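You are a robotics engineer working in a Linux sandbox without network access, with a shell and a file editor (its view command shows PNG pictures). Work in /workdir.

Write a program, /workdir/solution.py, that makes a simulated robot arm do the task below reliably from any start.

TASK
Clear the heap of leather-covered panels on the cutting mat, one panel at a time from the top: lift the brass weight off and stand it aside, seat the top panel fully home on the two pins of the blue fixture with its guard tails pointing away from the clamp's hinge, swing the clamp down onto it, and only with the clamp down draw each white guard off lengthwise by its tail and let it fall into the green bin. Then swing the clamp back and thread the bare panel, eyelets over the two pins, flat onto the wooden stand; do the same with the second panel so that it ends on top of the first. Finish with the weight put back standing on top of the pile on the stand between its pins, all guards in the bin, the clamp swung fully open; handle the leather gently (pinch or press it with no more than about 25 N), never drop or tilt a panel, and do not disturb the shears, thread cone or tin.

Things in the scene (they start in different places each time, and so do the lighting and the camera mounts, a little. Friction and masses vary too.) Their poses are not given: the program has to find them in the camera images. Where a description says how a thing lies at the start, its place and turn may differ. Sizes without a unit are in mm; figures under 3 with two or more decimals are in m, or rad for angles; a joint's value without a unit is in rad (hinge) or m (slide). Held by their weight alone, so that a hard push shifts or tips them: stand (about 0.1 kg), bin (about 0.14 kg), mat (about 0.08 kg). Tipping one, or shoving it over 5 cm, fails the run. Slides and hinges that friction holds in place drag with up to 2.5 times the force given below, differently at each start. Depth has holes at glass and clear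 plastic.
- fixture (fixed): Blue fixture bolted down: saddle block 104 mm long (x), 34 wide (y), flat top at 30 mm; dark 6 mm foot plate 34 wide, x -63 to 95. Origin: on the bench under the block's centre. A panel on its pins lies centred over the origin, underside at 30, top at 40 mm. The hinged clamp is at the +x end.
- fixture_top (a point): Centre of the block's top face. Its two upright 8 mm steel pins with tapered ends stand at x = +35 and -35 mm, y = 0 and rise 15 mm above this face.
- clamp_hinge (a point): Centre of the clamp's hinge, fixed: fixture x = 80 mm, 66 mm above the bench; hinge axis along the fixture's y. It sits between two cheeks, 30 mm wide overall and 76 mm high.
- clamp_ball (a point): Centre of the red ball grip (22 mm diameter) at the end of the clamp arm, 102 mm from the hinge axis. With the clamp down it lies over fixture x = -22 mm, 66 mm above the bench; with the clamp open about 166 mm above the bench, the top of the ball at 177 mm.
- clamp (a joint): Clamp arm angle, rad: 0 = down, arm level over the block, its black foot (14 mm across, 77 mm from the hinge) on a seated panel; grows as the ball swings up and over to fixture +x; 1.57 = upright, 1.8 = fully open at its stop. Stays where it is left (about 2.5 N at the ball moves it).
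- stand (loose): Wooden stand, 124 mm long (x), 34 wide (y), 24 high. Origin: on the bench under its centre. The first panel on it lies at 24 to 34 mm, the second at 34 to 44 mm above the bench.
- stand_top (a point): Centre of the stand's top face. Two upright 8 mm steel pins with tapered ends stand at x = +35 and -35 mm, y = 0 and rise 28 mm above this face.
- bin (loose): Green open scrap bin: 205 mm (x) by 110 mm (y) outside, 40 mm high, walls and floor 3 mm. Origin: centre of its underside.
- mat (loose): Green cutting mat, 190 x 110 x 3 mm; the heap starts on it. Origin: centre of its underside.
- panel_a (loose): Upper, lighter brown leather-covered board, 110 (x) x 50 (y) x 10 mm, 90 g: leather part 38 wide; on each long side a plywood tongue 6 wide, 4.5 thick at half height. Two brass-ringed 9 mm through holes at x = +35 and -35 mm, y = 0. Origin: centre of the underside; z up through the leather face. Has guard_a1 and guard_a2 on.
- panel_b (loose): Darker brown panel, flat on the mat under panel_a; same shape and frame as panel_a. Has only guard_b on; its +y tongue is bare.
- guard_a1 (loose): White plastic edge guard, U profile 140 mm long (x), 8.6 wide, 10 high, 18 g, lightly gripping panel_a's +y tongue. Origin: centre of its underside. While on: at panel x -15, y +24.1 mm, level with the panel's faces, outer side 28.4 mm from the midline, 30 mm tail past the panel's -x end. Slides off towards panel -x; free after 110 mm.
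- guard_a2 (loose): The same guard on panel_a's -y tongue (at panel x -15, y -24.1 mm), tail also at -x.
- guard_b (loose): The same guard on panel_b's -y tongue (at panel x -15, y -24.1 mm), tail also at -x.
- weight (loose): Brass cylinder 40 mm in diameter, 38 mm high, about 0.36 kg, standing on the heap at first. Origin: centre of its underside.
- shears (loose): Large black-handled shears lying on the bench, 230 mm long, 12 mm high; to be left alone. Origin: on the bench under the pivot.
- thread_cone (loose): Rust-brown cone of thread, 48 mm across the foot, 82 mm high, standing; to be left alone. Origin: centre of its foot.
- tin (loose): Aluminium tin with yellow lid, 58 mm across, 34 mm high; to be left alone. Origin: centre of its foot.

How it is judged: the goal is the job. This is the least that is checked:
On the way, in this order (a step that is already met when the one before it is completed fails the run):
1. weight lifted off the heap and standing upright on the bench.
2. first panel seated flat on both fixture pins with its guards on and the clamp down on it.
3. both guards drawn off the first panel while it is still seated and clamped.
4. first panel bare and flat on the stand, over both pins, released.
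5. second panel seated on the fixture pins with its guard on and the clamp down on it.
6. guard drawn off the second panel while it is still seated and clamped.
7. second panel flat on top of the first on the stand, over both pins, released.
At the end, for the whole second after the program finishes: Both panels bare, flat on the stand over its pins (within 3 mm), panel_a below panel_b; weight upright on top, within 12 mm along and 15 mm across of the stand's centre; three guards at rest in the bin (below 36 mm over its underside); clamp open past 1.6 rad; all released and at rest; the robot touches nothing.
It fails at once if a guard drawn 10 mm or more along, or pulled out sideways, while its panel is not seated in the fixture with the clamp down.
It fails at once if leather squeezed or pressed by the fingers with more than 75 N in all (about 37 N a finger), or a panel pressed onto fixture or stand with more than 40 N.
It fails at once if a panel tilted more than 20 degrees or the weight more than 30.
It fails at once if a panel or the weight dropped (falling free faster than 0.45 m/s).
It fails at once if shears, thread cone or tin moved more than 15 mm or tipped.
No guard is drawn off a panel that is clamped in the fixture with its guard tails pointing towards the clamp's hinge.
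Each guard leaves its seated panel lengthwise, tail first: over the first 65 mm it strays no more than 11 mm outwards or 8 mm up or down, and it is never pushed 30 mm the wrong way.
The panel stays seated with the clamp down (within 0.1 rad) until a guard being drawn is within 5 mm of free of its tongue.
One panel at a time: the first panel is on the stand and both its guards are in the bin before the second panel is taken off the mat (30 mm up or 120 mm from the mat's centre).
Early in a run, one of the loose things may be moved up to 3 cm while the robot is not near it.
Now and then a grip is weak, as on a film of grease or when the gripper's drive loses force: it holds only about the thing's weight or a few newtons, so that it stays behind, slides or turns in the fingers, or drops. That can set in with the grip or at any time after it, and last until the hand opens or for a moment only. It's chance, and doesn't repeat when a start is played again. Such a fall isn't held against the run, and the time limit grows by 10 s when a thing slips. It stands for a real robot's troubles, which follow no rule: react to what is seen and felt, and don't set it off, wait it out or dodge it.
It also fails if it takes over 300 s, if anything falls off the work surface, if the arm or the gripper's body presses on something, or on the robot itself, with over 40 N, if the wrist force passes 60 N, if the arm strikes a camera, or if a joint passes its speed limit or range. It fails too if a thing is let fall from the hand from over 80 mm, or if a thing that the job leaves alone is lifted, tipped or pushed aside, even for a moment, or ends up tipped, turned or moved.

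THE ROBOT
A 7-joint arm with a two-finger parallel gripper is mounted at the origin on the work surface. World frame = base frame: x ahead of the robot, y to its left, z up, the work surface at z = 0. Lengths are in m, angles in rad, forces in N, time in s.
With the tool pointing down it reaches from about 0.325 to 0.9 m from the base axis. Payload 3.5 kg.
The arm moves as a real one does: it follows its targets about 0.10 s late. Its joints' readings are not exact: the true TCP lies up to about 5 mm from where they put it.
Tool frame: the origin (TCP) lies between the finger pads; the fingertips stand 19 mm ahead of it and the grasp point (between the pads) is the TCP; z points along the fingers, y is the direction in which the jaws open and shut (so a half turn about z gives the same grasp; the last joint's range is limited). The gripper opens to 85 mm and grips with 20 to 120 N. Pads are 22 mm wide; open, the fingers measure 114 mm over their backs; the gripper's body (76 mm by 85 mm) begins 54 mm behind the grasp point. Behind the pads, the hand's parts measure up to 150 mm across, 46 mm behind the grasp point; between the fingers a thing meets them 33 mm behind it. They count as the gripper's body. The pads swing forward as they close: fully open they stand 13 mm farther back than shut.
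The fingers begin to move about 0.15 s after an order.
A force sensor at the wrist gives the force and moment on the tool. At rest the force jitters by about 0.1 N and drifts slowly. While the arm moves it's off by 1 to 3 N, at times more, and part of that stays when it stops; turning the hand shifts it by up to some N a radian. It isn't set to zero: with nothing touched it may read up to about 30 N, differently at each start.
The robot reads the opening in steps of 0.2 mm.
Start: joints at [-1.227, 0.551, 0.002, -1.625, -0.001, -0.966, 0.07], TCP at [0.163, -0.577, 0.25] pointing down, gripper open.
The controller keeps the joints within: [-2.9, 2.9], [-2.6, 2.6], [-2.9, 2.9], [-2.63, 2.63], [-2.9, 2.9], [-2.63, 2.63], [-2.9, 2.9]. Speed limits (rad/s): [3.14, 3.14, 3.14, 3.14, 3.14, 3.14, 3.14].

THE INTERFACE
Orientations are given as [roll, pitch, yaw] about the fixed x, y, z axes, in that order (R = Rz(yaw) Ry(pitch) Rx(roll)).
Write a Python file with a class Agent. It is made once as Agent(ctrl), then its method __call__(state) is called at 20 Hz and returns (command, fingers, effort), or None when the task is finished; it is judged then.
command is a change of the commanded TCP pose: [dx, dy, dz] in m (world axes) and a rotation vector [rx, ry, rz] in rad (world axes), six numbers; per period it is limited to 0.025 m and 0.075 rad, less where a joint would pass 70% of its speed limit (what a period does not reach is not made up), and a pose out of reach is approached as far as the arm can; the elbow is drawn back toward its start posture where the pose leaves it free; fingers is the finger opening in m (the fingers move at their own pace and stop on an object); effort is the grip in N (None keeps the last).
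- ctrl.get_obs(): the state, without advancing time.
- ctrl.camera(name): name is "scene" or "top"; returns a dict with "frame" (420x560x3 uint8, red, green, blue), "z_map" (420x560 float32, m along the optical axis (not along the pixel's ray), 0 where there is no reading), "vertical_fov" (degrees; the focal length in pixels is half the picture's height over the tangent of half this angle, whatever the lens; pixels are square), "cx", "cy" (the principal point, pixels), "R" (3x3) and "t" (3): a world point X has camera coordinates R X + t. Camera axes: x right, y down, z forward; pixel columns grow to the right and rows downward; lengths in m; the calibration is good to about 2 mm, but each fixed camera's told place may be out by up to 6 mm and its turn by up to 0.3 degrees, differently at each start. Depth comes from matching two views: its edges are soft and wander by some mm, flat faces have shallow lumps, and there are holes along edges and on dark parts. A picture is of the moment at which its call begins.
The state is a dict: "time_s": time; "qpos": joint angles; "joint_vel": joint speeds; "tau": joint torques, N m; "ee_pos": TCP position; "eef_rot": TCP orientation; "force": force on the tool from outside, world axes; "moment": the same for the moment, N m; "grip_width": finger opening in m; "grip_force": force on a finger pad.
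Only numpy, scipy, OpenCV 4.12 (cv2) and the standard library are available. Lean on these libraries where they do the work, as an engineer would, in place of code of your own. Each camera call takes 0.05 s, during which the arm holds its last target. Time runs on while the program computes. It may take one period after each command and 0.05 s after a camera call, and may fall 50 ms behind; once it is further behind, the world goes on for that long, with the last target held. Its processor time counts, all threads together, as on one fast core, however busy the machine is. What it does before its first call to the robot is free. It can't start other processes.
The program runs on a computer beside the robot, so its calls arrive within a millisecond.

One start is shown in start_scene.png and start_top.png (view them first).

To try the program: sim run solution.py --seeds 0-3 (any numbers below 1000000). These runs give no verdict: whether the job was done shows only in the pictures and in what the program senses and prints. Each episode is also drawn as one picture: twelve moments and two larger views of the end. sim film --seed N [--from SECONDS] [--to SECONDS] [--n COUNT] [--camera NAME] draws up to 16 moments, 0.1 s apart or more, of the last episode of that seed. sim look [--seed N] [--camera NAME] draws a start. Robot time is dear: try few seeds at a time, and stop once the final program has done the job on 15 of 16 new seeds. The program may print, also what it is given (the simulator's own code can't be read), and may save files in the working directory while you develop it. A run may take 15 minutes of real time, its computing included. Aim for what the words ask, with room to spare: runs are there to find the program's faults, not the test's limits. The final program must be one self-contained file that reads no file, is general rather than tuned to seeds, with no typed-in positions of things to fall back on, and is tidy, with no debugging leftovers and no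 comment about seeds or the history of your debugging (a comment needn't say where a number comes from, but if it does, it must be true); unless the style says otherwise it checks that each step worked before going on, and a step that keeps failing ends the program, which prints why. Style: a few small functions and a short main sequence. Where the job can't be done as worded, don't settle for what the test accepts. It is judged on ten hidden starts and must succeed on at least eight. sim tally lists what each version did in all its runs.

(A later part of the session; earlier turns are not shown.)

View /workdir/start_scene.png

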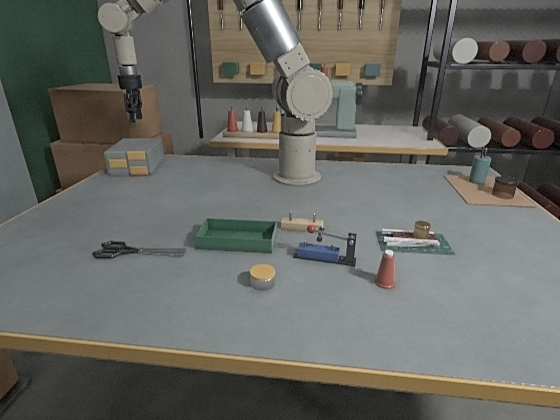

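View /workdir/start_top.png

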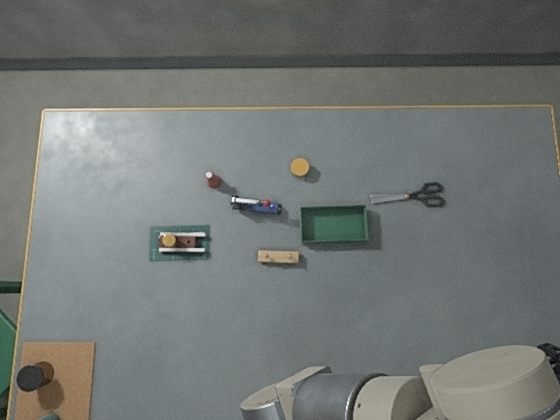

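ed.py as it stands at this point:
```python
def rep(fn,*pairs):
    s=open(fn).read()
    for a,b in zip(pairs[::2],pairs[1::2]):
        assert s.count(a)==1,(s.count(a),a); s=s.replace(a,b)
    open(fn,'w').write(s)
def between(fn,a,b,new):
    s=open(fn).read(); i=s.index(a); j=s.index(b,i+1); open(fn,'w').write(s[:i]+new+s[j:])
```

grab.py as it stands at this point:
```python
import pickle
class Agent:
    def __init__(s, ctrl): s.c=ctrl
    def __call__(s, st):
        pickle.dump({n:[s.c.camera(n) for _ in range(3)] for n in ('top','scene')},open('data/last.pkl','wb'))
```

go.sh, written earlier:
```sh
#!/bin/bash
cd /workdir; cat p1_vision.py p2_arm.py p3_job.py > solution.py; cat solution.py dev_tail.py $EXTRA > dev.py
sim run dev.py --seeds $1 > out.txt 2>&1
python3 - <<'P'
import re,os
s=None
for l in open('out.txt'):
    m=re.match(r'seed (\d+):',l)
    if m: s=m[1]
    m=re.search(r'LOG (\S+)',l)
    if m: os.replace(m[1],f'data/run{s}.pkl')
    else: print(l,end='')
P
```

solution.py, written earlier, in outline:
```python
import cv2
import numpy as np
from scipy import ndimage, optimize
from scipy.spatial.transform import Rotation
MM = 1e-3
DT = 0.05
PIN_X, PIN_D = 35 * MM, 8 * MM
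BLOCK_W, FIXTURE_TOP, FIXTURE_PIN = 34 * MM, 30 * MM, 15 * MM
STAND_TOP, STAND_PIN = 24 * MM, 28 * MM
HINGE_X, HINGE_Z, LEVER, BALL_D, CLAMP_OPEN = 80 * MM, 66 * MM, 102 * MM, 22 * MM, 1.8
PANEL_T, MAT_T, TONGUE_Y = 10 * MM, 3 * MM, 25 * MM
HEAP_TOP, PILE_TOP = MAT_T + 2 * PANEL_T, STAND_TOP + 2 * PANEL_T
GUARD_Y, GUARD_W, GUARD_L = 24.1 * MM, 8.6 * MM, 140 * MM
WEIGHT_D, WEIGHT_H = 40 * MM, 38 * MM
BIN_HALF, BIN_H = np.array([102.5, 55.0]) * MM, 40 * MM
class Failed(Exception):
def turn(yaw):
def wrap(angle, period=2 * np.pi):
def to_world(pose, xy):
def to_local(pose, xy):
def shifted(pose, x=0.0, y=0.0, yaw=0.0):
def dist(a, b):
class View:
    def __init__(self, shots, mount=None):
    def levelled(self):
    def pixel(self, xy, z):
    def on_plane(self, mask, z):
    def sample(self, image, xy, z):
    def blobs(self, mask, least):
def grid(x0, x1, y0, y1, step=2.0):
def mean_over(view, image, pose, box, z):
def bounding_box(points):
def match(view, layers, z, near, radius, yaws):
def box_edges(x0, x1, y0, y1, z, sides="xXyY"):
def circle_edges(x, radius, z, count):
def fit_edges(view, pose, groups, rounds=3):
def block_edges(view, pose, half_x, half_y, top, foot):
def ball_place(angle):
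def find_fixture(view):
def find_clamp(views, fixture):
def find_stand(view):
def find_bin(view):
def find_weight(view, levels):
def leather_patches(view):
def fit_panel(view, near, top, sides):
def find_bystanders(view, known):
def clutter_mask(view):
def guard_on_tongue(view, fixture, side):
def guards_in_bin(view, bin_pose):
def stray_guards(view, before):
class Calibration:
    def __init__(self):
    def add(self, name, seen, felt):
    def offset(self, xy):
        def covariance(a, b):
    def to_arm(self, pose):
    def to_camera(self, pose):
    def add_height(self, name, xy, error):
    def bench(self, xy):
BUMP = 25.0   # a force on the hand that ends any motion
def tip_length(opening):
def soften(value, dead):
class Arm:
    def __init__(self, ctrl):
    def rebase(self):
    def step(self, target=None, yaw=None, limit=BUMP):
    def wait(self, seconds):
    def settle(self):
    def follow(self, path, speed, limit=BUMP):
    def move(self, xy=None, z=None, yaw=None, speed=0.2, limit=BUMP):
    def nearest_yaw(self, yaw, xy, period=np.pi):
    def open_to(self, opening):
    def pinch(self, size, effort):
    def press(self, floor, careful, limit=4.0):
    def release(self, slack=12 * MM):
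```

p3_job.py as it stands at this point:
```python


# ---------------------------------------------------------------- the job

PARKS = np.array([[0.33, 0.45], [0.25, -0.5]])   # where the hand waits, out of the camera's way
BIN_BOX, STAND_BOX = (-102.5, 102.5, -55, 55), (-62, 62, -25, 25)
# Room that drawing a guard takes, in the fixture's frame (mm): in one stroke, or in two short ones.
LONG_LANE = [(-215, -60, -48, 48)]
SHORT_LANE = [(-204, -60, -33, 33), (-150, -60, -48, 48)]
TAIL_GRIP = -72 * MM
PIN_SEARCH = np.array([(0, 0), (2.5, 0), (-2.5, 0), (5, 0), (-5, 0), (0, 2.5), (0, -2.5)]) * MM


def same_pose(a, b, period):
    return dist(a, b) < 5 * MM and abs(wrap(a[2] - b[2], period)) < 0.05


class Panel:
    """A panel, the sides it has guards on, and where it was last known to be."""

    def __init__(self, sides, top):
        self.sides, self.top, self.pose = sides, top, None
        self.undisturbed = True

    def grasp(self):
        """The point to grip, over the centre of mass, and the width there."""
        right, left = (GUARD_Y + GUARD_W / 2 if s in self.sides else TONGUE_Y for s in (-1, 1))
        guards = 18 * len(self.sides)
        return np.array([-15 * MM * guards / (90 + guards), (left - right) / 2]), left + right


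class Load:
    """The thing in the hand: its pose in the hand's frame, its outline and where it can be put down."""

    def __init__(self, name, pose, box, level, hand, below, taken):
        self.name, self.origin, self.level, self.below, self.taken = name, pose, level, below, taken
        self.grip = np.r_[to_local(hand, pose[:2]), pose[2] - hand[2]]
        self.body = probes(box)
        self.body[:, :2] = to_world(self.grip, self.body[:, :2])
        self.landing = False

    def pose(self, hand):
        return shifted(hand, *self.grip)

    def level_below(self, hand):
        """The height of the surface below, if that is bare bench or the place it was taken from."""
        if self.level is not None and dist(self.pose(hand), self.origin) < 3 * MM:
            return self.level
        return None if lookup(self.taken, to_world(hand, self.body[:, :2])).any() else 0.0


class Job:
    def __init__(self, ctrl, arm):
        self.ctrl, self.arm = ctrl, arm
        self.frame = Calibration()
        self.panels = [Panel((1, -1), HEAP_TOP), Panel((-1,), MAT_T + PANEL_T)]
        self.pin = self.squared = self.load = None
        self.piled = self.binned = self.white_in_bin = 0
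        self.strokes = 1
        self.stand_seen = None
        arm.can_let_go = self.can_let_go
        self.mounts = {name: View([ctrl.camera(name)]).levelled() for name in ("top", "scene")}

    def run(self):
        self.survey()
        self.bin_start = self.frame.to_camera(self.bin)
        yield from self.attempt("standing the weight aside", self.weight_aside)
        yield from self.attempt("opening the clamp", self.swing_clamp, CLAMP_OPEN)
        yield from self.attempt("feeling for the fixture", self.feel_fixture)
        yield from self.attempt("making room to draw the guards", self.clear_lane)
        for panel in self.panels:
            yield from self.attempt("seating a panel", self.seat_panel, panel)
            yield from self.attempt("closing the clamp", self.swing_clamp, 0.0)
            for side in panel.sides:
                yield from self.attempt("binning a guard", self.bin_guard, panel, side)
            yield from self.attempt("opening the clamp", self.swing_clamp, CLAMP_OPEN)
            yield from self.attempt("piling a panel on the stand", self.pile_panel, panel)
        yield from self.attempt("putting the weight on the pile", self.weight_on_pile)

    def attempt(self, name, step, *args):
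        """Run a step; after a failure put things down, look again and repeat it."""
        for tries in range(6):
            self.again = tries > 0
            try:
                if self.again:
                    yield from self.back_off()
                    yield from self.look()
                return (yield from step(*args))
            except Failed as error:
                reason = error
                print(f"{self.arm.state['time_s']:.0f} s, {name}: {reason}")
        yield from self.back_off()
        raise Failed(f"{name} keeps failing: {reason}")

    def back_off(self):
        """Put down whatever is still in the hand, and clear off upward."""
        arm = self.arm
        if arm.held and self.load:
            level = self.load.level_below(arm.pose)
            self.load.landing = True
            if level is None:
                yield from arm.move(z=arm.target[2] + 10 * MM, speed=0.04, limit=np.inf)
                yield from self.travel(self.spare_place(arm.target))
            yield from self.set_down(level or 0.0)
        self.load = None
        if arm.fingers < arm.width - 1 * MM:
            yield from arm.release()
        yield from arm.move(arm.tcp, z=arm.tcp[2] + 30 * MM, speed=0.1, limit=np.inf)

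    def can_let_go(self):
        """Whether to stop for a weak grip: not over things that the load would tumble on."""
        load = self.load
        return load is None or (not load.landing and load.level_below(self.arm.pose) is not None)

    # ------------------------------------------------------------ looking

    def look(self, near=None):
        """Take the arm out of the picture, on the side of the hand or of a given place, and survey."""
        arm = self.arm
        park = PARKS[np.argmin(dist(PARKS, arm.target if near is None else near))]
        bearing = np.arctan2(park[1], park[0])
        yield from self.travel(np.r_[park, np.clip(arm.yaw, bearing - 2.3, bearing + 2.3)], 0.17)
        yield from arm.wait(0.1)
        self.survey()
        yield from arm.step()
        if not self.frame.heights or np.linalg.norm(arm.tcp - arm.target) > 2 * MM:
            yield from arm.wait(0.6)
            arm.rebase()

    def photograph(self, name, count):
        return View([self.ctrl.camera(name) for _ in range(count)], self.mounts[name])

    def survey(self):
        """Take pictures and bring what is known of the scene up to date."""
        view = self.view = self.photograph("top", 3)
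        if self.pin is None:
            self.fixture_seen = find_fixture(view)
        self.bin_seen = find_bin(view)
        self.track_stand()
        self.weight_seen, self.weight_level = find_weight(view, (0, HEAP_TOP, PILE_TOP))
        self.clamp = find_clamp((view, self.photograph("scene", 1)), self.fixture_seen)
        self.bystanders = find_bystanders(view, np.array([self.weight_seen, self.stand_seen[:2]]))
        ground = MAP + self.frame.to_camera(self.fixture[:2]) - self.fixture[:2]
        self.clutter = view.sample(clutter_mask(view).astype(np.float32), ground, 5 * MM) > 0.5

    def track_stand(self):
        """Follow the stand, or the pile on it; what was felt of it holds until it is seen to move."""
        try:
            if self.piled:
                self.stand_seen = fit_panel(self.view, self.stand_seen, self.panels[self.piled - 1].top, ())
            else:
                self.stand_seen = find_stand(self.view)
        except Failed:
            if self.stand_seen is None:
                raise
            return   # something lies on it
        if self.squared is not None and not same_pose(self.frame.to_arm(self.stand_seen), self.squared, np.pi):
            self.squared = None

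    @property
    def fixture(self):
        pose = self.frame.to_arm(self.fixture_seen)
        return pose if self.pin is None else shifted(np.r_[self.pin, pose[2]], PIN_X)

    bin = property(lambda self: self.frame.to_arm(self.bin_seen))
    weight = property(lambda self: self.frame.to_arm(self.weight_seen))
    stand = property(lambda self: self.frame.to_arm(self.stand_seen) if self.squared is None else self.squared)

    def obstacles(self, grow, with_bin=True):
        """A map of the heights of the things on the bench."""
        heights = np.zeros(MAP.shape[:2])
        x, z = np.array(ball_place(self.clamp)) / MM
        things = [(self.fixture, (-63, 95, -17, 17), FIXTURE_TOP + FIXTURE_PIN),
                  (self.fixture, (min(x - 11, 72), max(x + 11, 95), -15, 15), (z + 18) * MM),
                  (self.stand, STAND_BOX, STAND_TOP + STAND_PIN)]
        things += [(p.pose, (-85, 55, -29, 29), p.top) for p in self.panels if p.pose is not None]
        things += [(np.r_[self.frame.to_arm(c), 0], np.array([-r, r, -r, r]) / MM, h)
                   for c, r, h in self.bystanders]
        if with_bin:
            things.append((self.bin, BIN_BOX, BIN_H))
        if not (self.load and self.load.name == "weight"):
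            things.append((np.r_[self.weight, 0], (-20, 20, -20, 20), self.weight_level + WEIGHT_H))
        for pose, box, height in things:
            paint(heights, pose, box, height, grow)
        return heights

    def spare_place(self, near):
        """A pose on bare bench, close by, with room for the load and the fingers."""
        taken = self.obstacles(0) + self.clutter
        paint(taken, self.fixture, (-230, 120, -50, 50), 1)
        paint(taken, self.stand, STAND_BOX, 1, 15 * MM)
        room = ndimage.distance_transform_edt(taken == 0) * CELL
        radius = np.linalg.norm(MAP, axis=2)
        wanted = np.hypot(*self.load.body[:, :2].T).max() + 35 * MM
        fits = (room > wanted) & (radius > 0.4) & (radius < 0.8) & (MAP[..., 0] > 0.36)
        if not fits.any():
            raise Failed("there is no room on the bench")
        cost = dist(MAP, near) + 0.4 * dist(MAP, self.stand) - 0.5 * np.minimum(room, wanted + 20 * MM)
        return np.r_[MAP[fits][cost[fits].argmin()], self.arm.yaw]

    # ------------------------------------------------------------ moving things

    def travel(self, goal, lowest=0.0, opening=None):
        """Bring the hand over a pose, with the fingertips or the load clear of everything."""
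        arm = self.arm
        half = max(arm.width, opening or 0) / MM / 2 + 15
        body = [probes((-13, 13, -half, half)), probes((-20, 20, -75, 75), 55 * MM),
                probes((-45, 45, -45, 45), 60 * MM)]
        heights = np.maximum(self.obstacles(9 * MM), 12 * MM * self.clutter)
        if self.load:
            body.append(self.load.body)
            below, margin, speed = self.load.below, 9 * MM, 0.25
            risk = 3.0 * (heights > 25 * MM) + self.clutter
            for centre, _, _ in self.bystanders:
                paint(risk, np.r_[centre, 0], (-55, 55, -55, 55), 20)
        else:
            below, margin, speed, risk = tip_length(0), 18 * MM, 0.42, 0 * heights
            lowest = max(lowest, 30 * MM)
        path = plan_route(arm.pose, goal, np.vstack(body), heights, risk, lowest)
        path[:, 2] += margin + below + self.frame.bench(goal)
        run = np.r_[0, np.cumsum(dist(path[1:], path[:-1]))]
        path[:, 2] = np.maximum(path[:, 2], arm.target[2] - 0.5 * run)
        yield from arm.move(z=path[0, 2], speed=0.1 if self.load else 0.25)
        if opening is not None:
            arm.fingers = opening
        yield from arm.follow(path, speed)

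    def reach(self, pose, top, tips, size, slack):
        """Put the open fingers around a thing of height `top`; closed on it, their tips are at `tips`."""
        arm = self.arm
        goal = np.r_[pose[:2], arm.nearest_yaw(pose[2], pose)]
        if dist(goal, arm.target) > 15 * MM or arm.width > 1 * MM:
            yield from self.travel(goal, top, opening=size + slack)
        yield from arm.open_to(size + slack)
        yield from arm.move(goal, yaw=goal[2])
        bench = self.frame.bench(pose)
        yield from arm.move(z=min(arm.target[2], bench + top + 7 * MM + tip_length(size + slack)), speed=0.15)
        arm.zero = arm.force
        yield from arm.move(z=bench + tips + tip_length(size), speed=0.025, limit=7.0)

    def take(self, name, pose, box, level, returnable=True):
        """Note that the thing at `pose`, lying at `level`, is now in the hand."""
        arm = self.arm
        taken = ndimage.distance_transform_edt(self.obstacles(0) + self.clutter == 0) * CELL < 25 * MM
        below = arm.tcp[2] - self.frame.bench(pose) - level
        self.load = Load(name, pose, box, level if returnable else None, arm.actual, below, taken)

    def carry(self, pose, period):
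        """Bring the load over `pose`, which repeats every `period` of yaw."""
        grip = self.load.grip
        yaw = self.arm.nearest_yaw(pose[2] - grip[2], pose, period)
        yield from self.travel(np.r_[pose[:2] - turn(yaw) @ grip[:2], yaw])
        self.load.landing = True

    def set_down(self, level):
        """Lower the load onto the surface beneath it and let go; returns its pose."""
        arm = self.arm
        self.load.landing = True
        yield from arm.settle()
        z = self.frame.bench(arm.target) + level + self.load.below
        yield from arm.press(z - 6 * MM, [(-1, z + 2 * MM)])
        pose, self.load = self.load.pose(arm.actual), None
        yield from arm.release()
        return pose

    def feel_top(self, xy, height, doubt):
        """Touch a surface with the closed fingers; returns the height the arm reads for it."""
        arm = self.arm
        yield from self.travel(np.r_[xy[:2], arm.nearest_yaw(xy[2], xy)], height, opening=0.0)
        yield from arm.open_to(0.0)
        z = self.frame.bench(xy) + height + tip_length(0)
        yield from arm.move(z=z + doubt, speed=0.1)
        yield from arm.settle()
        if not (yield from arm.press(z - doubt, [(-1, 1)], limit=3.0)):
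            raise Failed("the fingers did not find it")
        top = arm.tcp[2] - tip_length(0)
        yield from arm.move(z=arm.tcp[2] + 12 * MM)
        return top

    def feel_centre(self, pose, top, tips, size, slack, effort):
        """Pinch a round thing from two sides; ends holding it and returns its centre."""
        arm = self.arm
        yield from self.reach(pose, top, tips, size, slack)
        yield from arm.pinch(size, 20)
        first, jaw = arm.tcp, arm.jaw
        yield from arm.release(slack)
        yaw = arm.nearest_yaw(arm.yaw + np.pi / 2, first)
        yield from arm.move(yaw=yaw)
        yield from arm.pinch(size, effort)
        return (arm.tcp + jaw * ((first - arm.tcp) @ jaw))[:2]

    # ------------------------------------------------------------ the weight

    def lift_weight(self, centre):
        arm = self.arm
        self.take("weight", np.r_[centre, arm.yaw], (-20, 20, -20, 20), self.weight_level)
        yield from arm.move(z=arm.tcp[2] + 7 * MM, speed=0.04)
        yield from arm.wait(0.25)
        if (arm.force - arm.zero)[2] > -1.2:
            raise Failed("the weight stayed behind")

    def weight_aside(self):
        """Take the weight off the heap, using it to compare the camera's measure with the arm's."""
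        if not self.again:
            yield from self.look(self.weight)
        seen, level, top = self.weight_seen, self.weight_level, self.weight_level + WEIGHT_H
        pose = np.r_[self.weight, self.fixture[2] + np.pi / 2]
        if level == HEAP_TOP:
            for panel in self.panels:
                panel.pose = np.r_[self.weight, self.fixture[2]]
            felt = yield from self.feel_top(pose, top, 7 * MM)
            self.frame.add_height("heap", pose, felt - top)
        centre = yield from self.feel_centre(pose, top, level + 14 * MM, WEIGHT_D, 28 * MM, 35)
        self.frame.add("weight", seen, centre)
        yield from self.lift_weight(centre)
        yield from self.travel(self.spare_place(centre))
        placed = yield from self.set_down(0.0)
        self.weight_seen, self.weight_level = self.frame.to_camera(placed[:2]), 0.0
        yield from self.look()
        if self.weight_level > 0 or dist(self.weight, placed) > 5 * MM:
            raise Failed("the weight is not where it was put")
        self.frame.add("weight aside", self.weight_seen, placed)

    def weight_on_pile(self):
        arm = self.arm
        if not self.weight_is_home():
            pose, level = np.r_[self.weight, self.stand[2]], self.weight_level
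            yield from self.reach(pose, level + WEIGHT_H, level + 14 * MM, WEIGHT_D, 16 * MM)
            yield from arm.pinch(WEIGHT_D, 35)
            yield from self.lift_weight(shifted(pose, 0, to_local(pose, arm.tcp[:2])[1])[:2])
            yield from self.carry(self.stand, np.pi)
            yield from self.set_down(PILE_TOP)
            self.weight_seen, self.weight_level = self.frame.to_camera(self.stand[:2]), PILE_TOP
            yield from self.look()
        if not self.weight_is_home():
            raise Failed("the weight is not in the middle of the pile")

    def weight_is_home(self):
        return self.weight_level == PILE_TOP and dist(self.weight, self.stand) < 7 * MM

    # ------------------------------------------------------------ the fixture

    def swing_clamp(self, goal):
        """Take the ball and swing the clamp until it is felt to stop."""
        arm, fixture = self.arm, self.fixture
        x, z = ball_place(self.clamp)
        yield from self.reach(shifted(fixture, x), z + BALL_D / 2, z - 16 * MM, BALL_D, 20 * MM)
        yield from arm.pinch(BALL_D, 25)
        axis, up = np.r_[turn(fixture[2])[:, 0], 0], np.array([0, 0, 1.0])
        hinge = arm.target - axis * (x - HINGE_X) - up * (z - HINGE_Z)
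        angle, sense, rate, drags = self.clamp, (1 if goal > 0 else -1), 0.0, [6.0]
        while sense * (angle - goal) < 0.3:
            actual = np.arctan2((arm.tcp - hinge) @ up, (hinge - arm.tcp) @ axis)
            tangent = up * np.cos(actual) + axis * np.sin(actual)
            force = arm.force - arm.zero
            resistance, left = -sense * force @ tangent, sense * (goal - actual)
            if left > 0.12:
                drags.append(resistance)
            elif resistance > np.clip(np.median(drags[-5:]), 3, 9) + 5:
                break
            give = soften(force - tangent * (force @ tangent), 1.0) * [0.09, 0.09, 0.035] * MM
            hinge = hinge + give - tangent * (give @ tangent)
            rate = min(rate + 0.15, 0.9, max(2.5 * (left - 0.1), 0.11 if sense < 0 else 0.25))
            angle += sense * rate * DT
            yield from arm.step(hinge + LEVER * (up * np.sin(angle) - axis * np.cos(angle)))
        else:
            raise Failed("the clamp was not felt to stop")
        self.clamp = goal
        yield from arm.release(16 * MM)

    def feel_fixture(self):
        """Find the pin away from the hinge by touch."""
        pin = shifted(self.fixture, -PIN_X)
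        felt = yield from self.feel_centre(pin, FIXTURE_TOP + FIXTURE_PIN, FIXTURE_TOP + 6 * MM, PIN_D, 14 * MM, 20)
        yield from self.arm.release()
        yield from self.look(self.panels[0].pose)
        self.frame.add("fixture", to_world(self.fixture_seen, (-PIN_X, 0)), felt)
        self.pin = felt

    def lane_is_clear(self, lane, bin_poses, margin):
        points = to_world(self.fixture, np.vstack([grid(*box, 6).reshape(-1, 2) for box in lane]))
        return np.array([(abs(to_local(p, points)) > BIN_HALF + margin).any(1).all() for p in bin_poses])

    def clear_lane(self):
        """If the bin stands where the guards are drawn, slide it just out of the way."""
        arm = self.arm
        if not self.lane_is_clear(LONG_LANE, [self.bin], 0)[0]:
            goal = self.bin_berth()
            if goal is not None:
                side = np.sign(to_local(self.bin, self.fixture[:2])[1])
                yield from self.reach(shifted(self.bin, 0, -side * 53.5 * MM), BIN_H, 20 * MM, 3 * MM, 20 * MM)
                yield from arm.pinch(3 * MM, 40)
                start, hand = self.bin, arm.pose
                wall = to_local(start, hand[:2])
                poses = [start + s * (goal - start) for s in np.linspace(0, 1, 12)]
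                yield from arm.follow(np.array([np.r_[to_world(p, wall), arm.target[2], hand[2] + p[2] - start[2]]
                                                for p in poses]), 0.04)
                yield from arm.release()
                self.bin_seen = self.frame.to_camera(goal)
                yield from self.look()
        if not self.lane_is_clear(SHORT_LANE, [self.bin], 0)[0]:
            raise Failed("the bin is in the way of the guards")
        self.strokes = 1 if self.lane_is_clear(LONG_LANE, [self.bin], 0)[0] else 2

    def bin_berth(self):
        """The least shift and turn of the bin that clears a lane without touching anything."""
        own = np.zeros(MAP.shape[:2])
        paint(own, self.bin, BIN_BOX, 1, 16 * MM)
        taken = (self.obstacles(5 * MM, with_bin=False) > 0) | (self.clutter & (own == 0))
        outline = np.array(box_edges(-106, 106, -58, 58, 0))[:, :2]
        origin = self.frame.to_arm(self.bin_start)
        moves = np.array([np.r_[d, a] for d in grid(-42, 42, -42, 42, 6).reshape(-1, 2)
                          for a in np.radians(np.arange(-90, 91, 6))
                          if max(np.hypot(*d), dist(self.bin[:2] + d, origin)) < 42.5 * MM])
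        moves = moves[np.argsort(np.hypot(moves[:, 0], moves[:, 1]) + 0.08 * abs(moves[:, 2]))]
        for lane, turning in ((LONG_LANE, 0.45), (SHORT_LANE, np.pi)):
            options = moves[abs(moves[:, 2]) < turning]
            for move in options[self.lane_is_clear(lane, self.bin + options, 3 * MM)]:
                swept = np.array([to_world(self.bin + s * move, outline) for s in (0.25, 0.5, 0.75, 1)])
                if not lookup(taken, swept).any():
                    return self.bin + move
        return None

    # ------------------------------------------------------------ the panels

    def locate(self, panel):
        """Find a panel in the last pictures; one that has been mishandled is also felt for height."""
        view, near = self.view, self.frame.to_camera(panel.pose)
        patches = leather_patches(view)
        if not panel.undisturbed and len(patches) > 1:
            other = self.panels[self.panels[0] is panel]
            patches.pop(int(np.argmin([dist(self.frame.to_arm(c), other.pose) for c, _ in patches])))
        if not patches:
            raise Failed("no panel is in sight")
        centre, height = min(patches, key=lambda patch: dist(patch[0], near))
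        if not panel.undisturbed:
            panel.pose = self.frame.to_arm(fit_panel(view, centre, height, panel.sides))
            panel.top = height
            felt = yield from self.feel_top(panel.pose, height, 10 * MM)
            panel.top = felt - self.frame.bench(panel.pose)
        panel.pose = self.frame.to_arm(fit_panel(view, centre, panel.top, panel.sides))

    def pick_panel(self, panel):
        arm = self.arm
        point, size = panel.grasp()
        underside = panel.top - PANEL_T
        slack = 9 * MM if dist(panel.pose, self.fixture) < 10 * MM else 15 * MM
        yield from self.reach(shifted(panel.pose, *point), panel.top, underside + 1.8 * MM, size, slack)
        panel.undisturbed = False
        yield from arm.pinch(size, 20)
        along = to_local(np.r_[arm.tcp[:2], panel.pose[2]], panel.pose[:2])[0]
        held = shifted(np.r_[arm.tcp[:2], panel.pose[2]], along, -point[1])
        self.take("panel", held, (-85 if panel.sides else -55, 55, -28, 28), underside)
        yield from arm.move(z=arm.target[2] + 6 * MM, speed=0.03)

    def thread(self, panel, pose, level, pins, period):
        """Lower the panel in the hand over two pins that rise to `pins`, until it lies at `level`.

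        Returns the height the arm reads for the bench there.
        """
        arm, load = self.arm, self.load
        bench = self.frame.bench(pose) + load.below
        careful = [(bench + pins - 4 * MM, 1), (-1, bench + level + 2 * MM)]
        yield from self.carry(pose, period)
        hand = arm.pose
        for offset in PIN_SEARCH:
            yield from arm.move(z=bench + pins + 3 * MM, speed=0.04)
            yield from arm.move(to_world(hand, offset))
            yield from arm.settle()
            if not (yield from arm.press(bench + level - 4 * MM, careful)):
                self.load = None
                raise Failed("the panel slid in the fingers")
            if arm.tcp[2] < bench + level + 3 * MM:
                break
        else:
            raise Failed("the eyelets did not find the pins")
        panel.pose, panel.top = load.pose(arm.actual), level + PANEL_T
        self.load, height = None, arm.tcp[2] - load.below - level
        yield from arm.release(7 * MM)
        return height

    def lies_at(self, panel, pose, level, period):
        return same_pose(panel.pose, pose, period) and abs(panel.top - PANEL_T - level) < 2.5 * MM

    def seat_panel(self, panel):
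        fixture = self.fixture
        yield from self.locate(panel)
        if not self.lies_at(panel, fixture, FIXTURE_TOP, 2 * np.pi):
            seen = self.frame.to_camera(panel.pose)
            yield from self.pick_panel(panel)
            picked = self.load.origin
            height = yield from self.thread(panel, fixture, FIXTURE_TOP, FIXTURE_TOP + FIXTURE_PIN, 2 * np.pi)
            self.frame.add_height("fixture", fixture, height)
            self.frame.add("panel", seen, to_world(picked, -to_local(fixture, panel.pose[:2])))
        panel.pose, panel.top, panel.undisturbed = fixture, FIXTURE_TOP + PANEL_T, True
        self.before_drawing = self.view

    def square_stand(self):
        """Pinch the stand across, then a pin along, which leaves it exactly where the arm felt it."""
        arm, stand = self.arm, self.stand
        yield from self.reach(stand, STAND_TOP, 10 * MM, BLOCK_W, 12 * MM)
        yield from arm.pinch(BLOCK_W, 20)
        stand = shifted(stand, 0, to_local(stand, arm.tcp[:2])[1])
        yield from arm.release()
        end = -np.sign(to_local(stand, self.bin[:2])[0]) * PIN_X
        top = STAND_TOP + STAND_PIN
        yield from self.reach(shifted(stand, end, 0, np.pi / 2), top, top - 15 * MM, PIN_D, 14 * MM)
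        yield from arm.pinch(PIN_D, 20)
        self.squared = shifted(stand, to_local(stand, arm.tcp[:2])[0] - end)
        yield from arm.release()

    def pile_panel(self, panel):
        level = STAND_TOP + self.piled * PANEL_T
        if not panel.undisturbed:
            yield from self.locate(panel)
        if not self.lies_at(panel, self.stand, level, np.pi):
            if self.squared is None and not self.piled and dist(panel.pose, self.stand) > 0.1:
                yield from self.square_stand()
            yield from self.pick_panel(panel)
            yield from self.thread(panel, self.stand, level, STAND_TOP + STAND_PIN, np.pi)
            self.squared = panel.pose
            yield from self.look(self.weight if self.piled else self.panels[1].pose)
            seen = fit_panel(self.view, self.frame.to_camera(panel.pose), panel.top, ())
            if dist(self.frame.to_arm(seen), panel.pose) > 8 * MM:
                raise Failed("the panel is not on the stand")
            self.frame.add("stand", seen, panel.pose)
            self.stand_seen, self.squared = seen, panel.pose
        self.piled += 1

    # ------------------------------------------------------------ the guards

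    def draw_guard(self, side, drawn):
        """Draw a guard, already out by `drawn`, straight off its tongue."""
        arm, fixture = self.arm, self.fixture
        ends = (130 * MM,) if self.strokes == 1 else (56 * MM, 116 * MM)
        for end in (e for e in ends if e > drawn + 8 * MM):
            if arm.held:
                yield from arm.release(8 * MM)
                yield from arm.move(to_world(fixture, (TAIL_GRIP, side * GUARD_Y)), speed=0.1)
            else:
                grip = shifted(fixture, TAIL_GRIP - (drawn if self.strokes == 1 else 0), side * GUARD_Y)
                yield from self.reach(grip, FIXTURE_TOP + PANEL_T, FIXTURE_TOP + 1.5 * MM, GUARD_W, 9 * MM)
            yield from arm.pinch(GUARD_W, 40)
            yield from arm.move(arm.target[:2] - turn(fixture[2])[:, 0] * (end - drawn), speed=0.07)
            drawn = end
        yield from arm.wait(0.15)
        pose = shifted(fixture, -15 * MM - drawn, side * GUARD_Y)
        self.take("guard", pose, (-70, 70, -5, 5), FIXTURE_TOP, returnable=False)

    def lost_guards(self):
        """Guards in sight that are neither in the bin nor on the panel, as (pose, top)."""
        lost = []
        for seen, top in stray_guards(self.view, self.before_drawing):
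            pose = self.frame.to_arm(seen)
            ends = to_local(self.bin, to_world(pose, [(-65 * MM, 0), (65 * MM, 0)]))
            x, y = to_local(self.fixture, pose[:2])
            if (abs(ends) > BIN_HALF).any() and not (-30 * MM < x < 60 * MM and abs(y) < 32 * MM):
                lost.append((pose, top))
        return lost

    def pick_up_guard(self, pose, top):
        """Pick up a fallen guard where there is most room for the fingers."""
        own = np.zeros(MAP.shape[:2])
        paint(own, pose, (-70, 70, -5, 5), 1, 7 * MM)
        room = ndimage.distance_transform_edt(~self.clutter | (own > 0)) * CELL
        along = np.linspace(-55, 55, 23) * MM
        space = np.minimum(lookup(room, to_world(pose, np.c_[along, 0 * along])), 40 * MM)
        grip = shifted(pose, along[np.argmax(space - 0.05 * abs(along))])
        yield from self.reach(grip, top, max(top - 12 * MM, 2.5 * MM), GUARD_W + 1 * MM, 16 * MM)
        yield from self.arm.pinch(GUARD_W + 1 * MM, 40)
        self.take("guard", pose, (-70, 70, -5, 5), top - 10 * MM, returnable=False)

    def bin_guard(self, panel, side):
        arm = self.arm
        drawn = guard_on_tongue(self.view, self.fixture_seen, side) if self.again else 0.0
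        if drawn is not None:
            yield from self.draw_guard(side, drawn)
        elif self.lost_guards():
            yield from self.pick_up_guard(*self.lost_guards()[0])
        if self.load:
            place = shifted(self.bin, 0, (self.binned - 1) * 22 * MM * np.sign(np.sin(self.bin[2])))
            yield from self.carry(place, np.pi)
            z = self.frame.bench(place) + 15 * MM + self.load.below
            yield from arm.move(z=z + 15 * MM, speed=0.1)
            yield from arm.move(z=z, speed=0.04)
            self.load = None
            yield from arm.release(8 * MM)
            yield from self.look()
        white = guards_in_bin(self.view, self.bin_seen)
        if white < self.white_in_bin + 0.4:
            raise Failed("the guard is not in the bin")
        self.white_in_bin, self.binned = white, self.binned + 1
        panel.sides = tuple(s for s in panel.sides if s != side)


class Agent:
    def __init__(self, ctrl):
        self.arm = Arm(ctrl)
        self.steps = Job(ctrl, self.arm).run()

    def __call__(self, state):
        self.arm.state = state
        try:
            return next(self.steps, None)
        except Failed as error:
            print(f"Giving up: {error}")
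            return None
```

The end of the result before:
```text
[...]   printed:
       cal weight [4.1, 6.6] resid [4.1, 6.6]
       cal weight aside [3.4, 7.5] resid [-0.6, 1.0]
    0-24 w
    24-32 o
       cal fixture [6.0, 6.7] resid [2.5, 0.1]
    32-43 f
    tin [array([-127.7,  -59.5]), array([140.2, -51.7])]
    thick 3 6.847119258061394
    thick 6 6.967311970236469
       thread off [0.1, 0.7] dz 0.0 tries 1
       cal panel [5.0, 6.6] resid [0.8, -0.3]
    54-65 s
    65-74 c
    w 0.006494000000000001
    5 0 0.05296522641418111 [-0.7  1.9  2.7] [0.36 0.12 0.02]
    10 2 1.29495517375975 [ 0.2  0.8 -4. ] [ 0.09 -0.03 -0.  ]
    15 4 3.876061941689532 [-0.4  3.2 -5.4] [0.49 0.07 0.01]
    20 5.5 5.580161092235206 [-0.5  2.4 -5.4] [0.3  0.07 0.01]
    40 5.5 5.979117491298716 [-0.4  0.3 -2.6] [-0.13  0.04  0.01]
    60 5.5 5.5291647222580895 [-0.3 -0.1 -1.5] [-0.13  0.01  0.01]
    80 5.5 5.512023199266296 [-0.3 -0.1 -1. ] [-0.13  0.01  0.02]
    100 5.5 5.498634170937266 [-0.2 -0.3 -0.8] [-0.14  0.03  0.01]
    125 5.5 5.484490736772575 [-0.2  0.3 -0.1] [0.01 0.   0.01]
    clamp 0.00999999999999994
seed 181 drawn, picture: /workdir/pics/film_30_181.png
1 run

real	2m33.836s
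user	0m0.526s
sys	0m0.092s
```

```bash
cd /workdir; python3 - <<'E'
from ed import *
rep('p3_job.py','LONG_LANE = [(-215, -60, -48, 48)]','LONG_LANE = [(-216, -60, -42, 42)]','(-150, -60, -48, 48)]','(-150, -60, -42, 42)]')
between('p3_job.py','    def draw_guard','    def lost_guards','''    def rise_over_tin(self, side):
        """How much to raise a guard's tail, so that it passes over a tin standing close beside it."""
        for centre, radius, _ in self.bystanders:
            x, y = to_local(self.fixture, self.frame.to_arm(centre))
            if -240 * MM < x < -40 * MM and 0 < side * y < radius + 42 * MM:
                return 6 * MM
        return 0.0

    def draw_guard(self, side, drawn):
        """Draw a guard, already out by `drawn`, lengthwise off its tongue."""
        arm, fixture, rise = self.arm, self.fixture, self.rise_over_tin(side)
        tips = FIXTURE_TOP + (5.5 if rise else 1.5) * MM
        for end in (130 * MM,) if self.strokes == 1 else (56 * MM, 116 * MM):
            if end < drawn + 8 * MM:
                continue
            if arm.held:
                yield from arm.release(8 * MM)
            grip = shifted(fixture, TAIL_GRIP - (drawn if self.strokes == 1 else 0), side * GUARD_Y)
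            yield from self.reach(grip, FIXTURE_TOP + PANEL_T, tips, GUARD_W, 9 * MM)
            yield from arm.pinch(GUARD_W, 40)
            path = [np.r_[to_world(np.r_[arm.target[:2], fixture[2]], (-x, 0)), arm.target[2] + z, arm.yaw]
                    for x, z in ((0, 0), (10 * MM, rise), (end - drawn, rise))]
            yield from arm.follow(np.array(path), 0.04 if rise else 0.07)
            drawn = end
        yield from arm.wait(0.15)
        pose = shifted(fixture, -15 * MM - drawn, side * GUARD_Y)
        self.take("guard", pose, (-70, 70, -5, 5), FIXTURE_TOP + rise, returnable=False)

''')
E
cat > x_fault.py <<'E'

# faults: (tag substring pair, occurrence, delay s, kind)
_B=Agent
class Agent(_B):
    seen={}; active=None; prev=''
    def __call__(s,st):
        tag='/'.join(TAG); t=st['time_s']
        for i,(pat,occ,delay,kind) in enumerate(FAULTS):
            on=tag==pat and s.arm.held is not None; k=s.seen.setdefault(i,[0,False,None])
            if on and not k[1]:
                k[0]+=1
                if k[0]==occ: k[2]=t+delay
            k[1]=on
            if k[2] is not None and t>=k[2]:
                k[2]=None; s.active=(kind,t,st['grip_width']); print('   FAULT',pat,kind,round(t),mm(st['ee_pos']))
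        if s.active and s.active[0]=='weak' and t<s.active[1]+.3: st=dict(st,grip_force=1.)
        if s.active and s.active[0]=='drop' and t<s.active[1]+.75 and s.arm.held: st=dict(st,grip_force=s.arm.effort)
        r=_B.__call__(s,st)
        if r and s.active and s.active[0]=='drop' and t<s.active[1]+.4: r=(r[0],s.active[2]+.006,r[2])
        return r
E
(echo "FAULTS=[('standing the weight aside/travel',1,.5,'drop'),('seating a panel/thread/travel',1,1.0,'drop'),('binning a guard/travel',1,.5,'drop'),('binning a guard/draw_guard',2,.9,'drop')]"; cat x_fault.py) > x1.py
(echo "FAULTS=[('seating a panel/pick_panel',1,.2,'weak'),('piling a panel on the stand/thread/travel',1,.9,'drop'),('closing the clamp',1,1.,'drop'),('putting the weight on the pile/travel',1,.8,'weak')]"; cat x_fault.py) > x2.py
EXTRA=x1.py ./go.sh 181; EXTRA=x2.py ./go.sh 118
```

```text
seed 181: stopped at 19.30 s: the force at the wrist passed 60 N (19.3 s, 0.12 s of it while the program computed)
  peaks (forces smoothed over 0.04 s; joint_speed as a share of its limit): {'wrist_N': 60.09, 'joint_speed': 0.41}
  printed:
       cal weight [4.0, 6.6] resid [4.0, 6.6]
       FAULT standing the weight aside/travel drop 19 [585.3, 327.6, 62.9]
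    19 s, standing the weight aside: the hand ran into something
    19 s, standing the weight aside: the hand ran into something
    19 s, standing the weight aside: the hand ran into something
    19 s, standing the weight aside: the hand ran into something
    19 s, standing the weight aside: it slipped out of the fingers
seed 181 drawn, picture: /workdir/pics/film_31_181.png
1 run
seed 118: ran (52.12 s, 2.97 s of it while the program computed)
  peaks (forces smoothed over 0.04 s; joint_speed as a share of its limit): {'wrist_N': 15.96, 'joint_speed': 0.43}
  printed:
       cal weight [1.0, 2.2] resid [1.0, 2.2]
       cal weight aside [2.8, 2.4] resid [1.8, 0.1]
    0-24 standing the weight aside
    24-31 opening the clamp
       cal fixture [2.2, 3.5] resid [0.1, 0.8]
    31-43 feeling for the fixture
    43 s, making room to draw the guards: the bin is in the way of the guards
    44 s, making room to draw the guards: the bin is in the way of the guards
    46 s, making room to draw the guards: the bin is in the way of the guards
    47 s, making room to draw the guards: the bin is in the way of the guards
    48 s, making room to draw the guards: the bin is in the way of the guards
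    50 s, making room to draw the guards: the bin is in the way of the guards
    Giving up: making room to draw the guards keeps failing: the bin is in the way of the guards
seed 118 drawn, picture: /workdir/pics/film_32_118.png
1 run
```

```bash
cd /workdir; for s in 87 79 70 204 15 208; do sim run grab.py --seeds $s | head -1; mv data/last.pkl data/s$s.pkl; done
cat > t10.py <<'E'
from solution import *
import pickle,time
class C:
    def __init__(s,d): s.d=d; s.i=0
    def camera(s,n): s.i+=1; return s.d[n][s.i%len(s.d[n])]
    def get_obs(s): return pickle.load(open('data/s0.pkl','rb'))['st']
log,views=pickle.load(open('data/run118.pkl','rb')) ; 
import os
if not os.path.exists('data/s118.pkl'): pickle.dump(dict(top=views[0][0],scene=views[1][0]),open('data/s118.pkl','wb'))
ims=[]
for i in (118,87,79,70,204,15,208,14,30):
    c=C(pickle.load(open(f'data/s{i}.pkl','rb'))); j=Job(c,Arm(c)); j.survey(); j.bin_start=j.bin
    t=time.process_time(); g=j.bin_berth(); t=time.process_time()-t
    print(i,(to_local(j.fixture,j.bin[:2])/MM).round(),None if g is None else (((g-j.bin)*[1e3,1e3,57.3]).round(),j.lane_is_clear(LONG_LANE,[g],0)),round(t,2))
    v=j.view; img=cv2.resize(c.d['top'][0]['frame'][...,::-1],None,fx=3,fy=3,interpolation=cv2.INTER_CUBIC)
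    def draw(pose,b,col):
        p=to_world(pose,np.array([[b[0],b[2]],[b[1],b[2]],[b[1],b[3]],[b[0],b[3]]])*MM); cv2.polylines(img,[(v.pixel(p,.04)*3+1).astype(np.int32)],True,col)
    for b in SHORT_LANE: draw(j.fixture,b,(0,0,255))
    if g is not None: draw(g,BIN_BOX,(0,255,255))
    ims.append(img[450:900,720:1360])
cv2.imwrite('a.png',np.vstack([np.hstack(ims[i:i+3]) for i in (0,3,6)]))
E
python3 t10.py
```

View /workdir/a.png

```text
seed 87: ran (1.6 s)
seed 79: ran (1.6 s)
seed 70: ran (1.6 s)
seed 204: ran (1.6 s)
seed 15: ran (1.6 s)
seed 208: ran (1.6 s)
118 [-234.    6.] None 0.25
87 [-212.   27.] None 0.23
Traceback (most recent call last):
  File "/workdir/t10.py", line 12, in <module>
    c=C(pickle.load(open(f'data/s{i}.pkl','rb'))); j=Job(c,Arm(c)); j.survey(); j.bin_start=j.bin
                                                                    ~~~~~~~~^^
  File "/workdir/solution.py", line 754, in survey
    self.bin_seen = find_bin(view)
                    ~~~~~~~~^^^^^^
  File "/workdir/solution.py", line 277, in find_bin
    raise Failed("the bin is not in sight")
solution.Failed: the bin is not in sight
```

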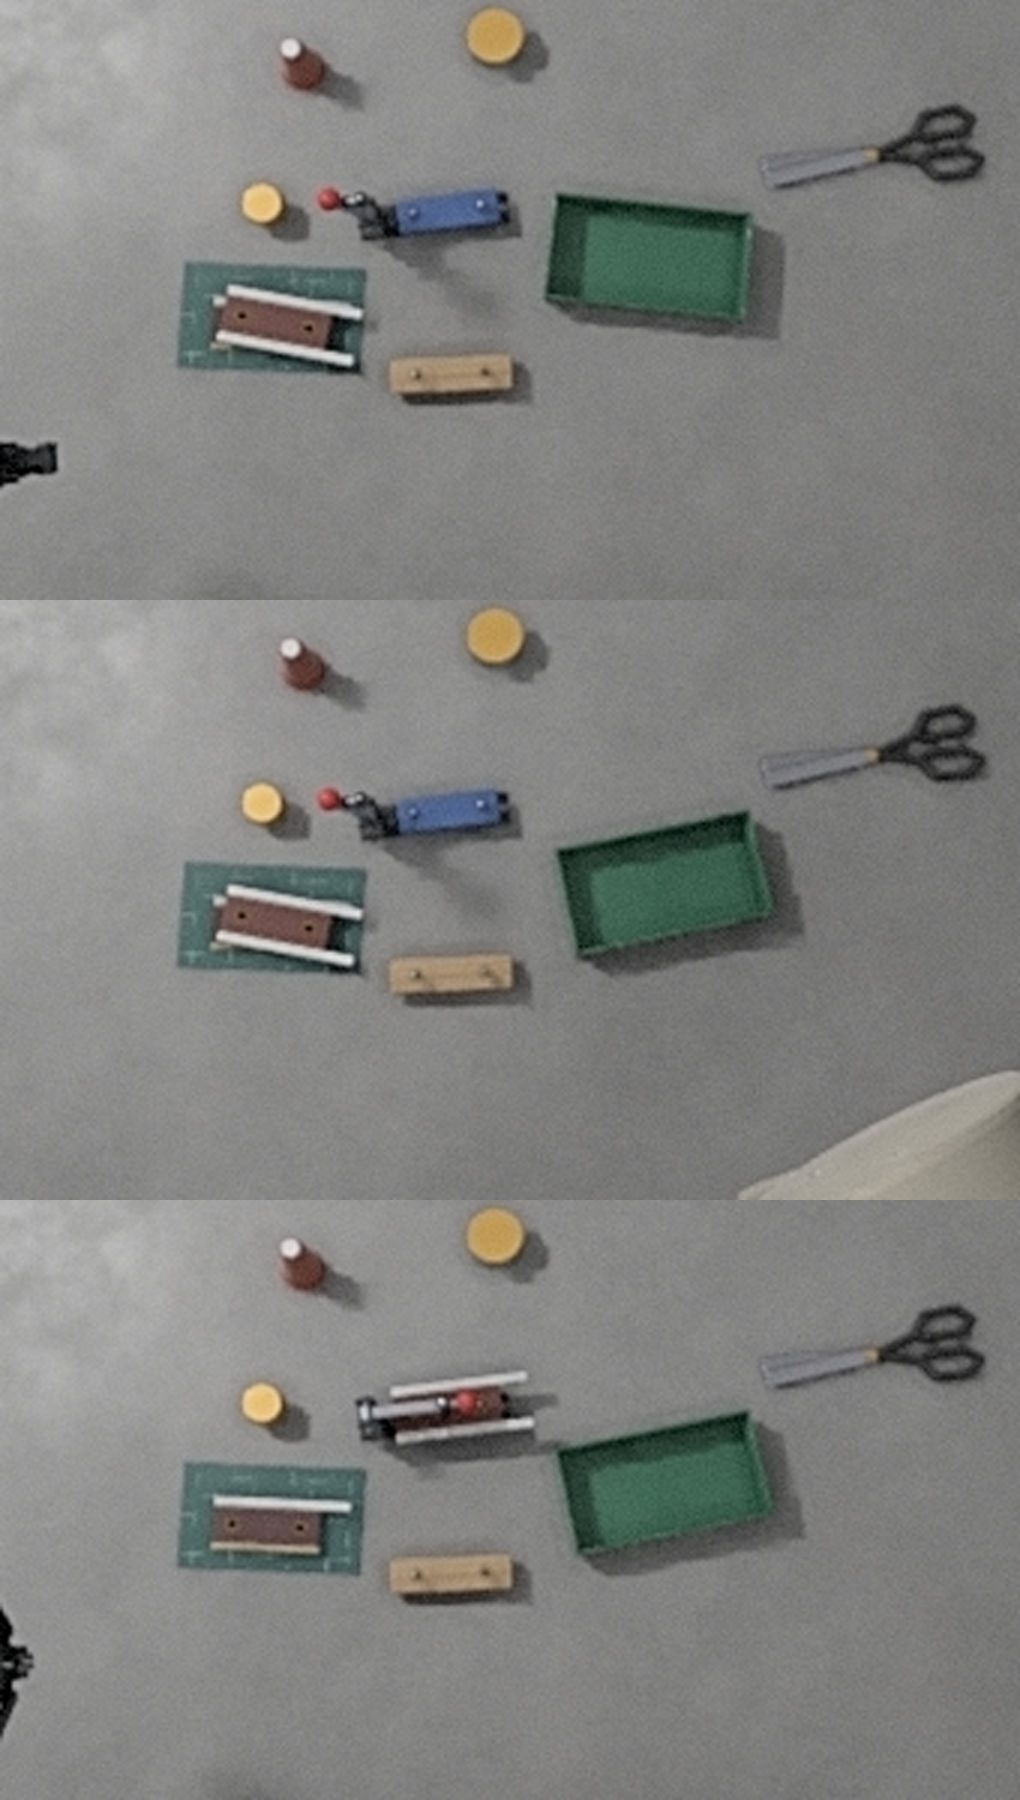

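```bash
cd /workdir; cat > t11.py <<'E'
from solution import *
import pickle
v=View(pickle.load(open('data/s79.pkl','rb'))['top'])
for m,h in v.blobs((v.red<-.12)&(v.yellow>.12),300):
    p,l,w=bounding_box(v.on_plane(m,.04)); rim=np.array(box_edges(-101,101,-53,53,.04))[None,:,:2]; print(m.sum(),h,l,w,v.sample(v.height,to_world(p,rim),.04).mean(),np.median(v.yellow[m]),np.median(v.red[m]))
c=pickle.load(open('data/s3.pkl','rb'))['top'][0]; v0=View([c]); flat=(-v0.eye[2]/v0.rays[...,2]).astype(np.float32)
R={}
def add(k,i,*x): R.setdefault(k,[]).append((i,)+x)
for i in range(1,241):
    im=cv2.imread(f'pics/look_{i}.png')[...,::-1]; v=View([dict(c,frame=im,z_map=flat)]); st=lambda m:(m.sum(),np.median(v.red[m]),np.median(v.yellow[m]),np.median(v.light[m]))
    g=v.blobs(v.red<-.05,500)
    if len(g)>=2: add('bin',i+7,*st(g[0][0])); add('mat',i+7,*st(g[1][0]))
    else: print('merged',i+7)
    b=v.blobs(v.yellow<-.05,20); add('blue',i+7,*st(b[0][0]))
    for m,_ in v.blobs((v.red>.05),30):
        p,l,w=bounding_box(v.on_plane(m,.03))
        if l>.11 and p[1]<.18 and v.light[m].mean()>.85 and p[0]<.62 and w<.055: add('stand',i+7,*st(m))
        elif l>.095 and p[1]>.12 and p[0]>.3:
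            br=v.rgb[...,0]+v.rgb[...,1]-2*v.rgb[...,2]; k=m&(br>.7*br[m].max()); add('weight',i+7,*st(k)); add('leather',i+7,*st(m&(cv2.dilate(k*np.uint8(1),np.ones((9,9)))==0)))
            add('white',i+7,np.percentile(v.white[cv2.dilate(m*np.uint8(1),np.ones((7,7)))>0],88),0,0,0)
np.set_printoptions(suppress=True,precision=2,linewidth=150)
for k,r in R.items():
    r=np.array(r); print(k,len(r)); print(np.percentile(r[:,1:],[0,2,50,98,100],axis=0).T, r[r[:,1:].argmin(0),0], r[r[:,1:].argmax(0),0])
E
python3 t11.py
```

```text
2057 0.0064452053 0.18838726806640627 0.10395832061767578 0.014033723 0.19824459 -0.35736707
bin 240
[[2644.   2669.9  2879.5  3135.22 3205.  ]
 [  -0.48   -0.45   -0.38   -0.28   -0.25]
 [   0.13    0.14    0.2     0.25    0.27]
 [   0.51    0.52    0.63    0.74    0.76]] [ 60.  32. 151. 131.] [140.  71.  32.  50.]
mat 240
[[ 979.   1174.76 1398.   1559.98 1623.  ]
 [  -0.26   -0.24   -0.19   -0.11   -0.08]
 [  -0.      0.01    0.03    0.06    0.07]
 [   0.62    0.66    0.78    0.93    0.95]] [124. 157. 125. 209.] [149. 125.  27. 193.]
blue 240
[[360.   414.68 572.5  678.22 698.  ]
 [ -0.18  -0.16  -0.12  -0.06  -0.02]
 [ -0.36  -0.33  -0.27  -0.17  -0.12]
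 [  0.48   0.52   0.66   0.79   0.84]] [ 41.  32. 230. 170.] [210. 196.  41. 221.]
stand 232
[[241.   572.96 642.   708.04 733.  ]
 [  0.07   0.1    0.14   0.18   0.19]
 [  0.05   0.12   0.16   0.19   0.21]
 [  0.8    0.92   1.06   1.2    1.22]] [175. 175. 175. 222.] [180. 222. 149. 204.]
weight 240
[[ 40.    91.   102.   115.22 119.  ]
 [  0.1    0.16   0.22   0.28   0.58]
 [  0.01   0.3    0.35   0.39   0.4 ]
 [  0.8    0.86   1.19   1.66   1.74]] [110. 108. 110. 110.] [208. 110.  27. 155.]
leather 240
[[124.   202.12 254.   345.1  411.  ]
 [  0.11   0.15   0.25   0.33   0.37]
 [  0.01   0.02   0.05   0.1    0.11]
 [  0.4    0.46   0.68   0.87   1.1 ]] [110. 115. 125. 141.] [ 50. 129.  27. 124.]
white 240
[[0.4  0.71 0.95 1.1  1.14]
 [0.   0.   0.   0.   0.  ]
 [0.   0.   0.   0.   0.  ]
 [0.   0.   0.   0.   0.  ]] [110.   8.   8.   8.] [65.  8.  8.  8.]
```

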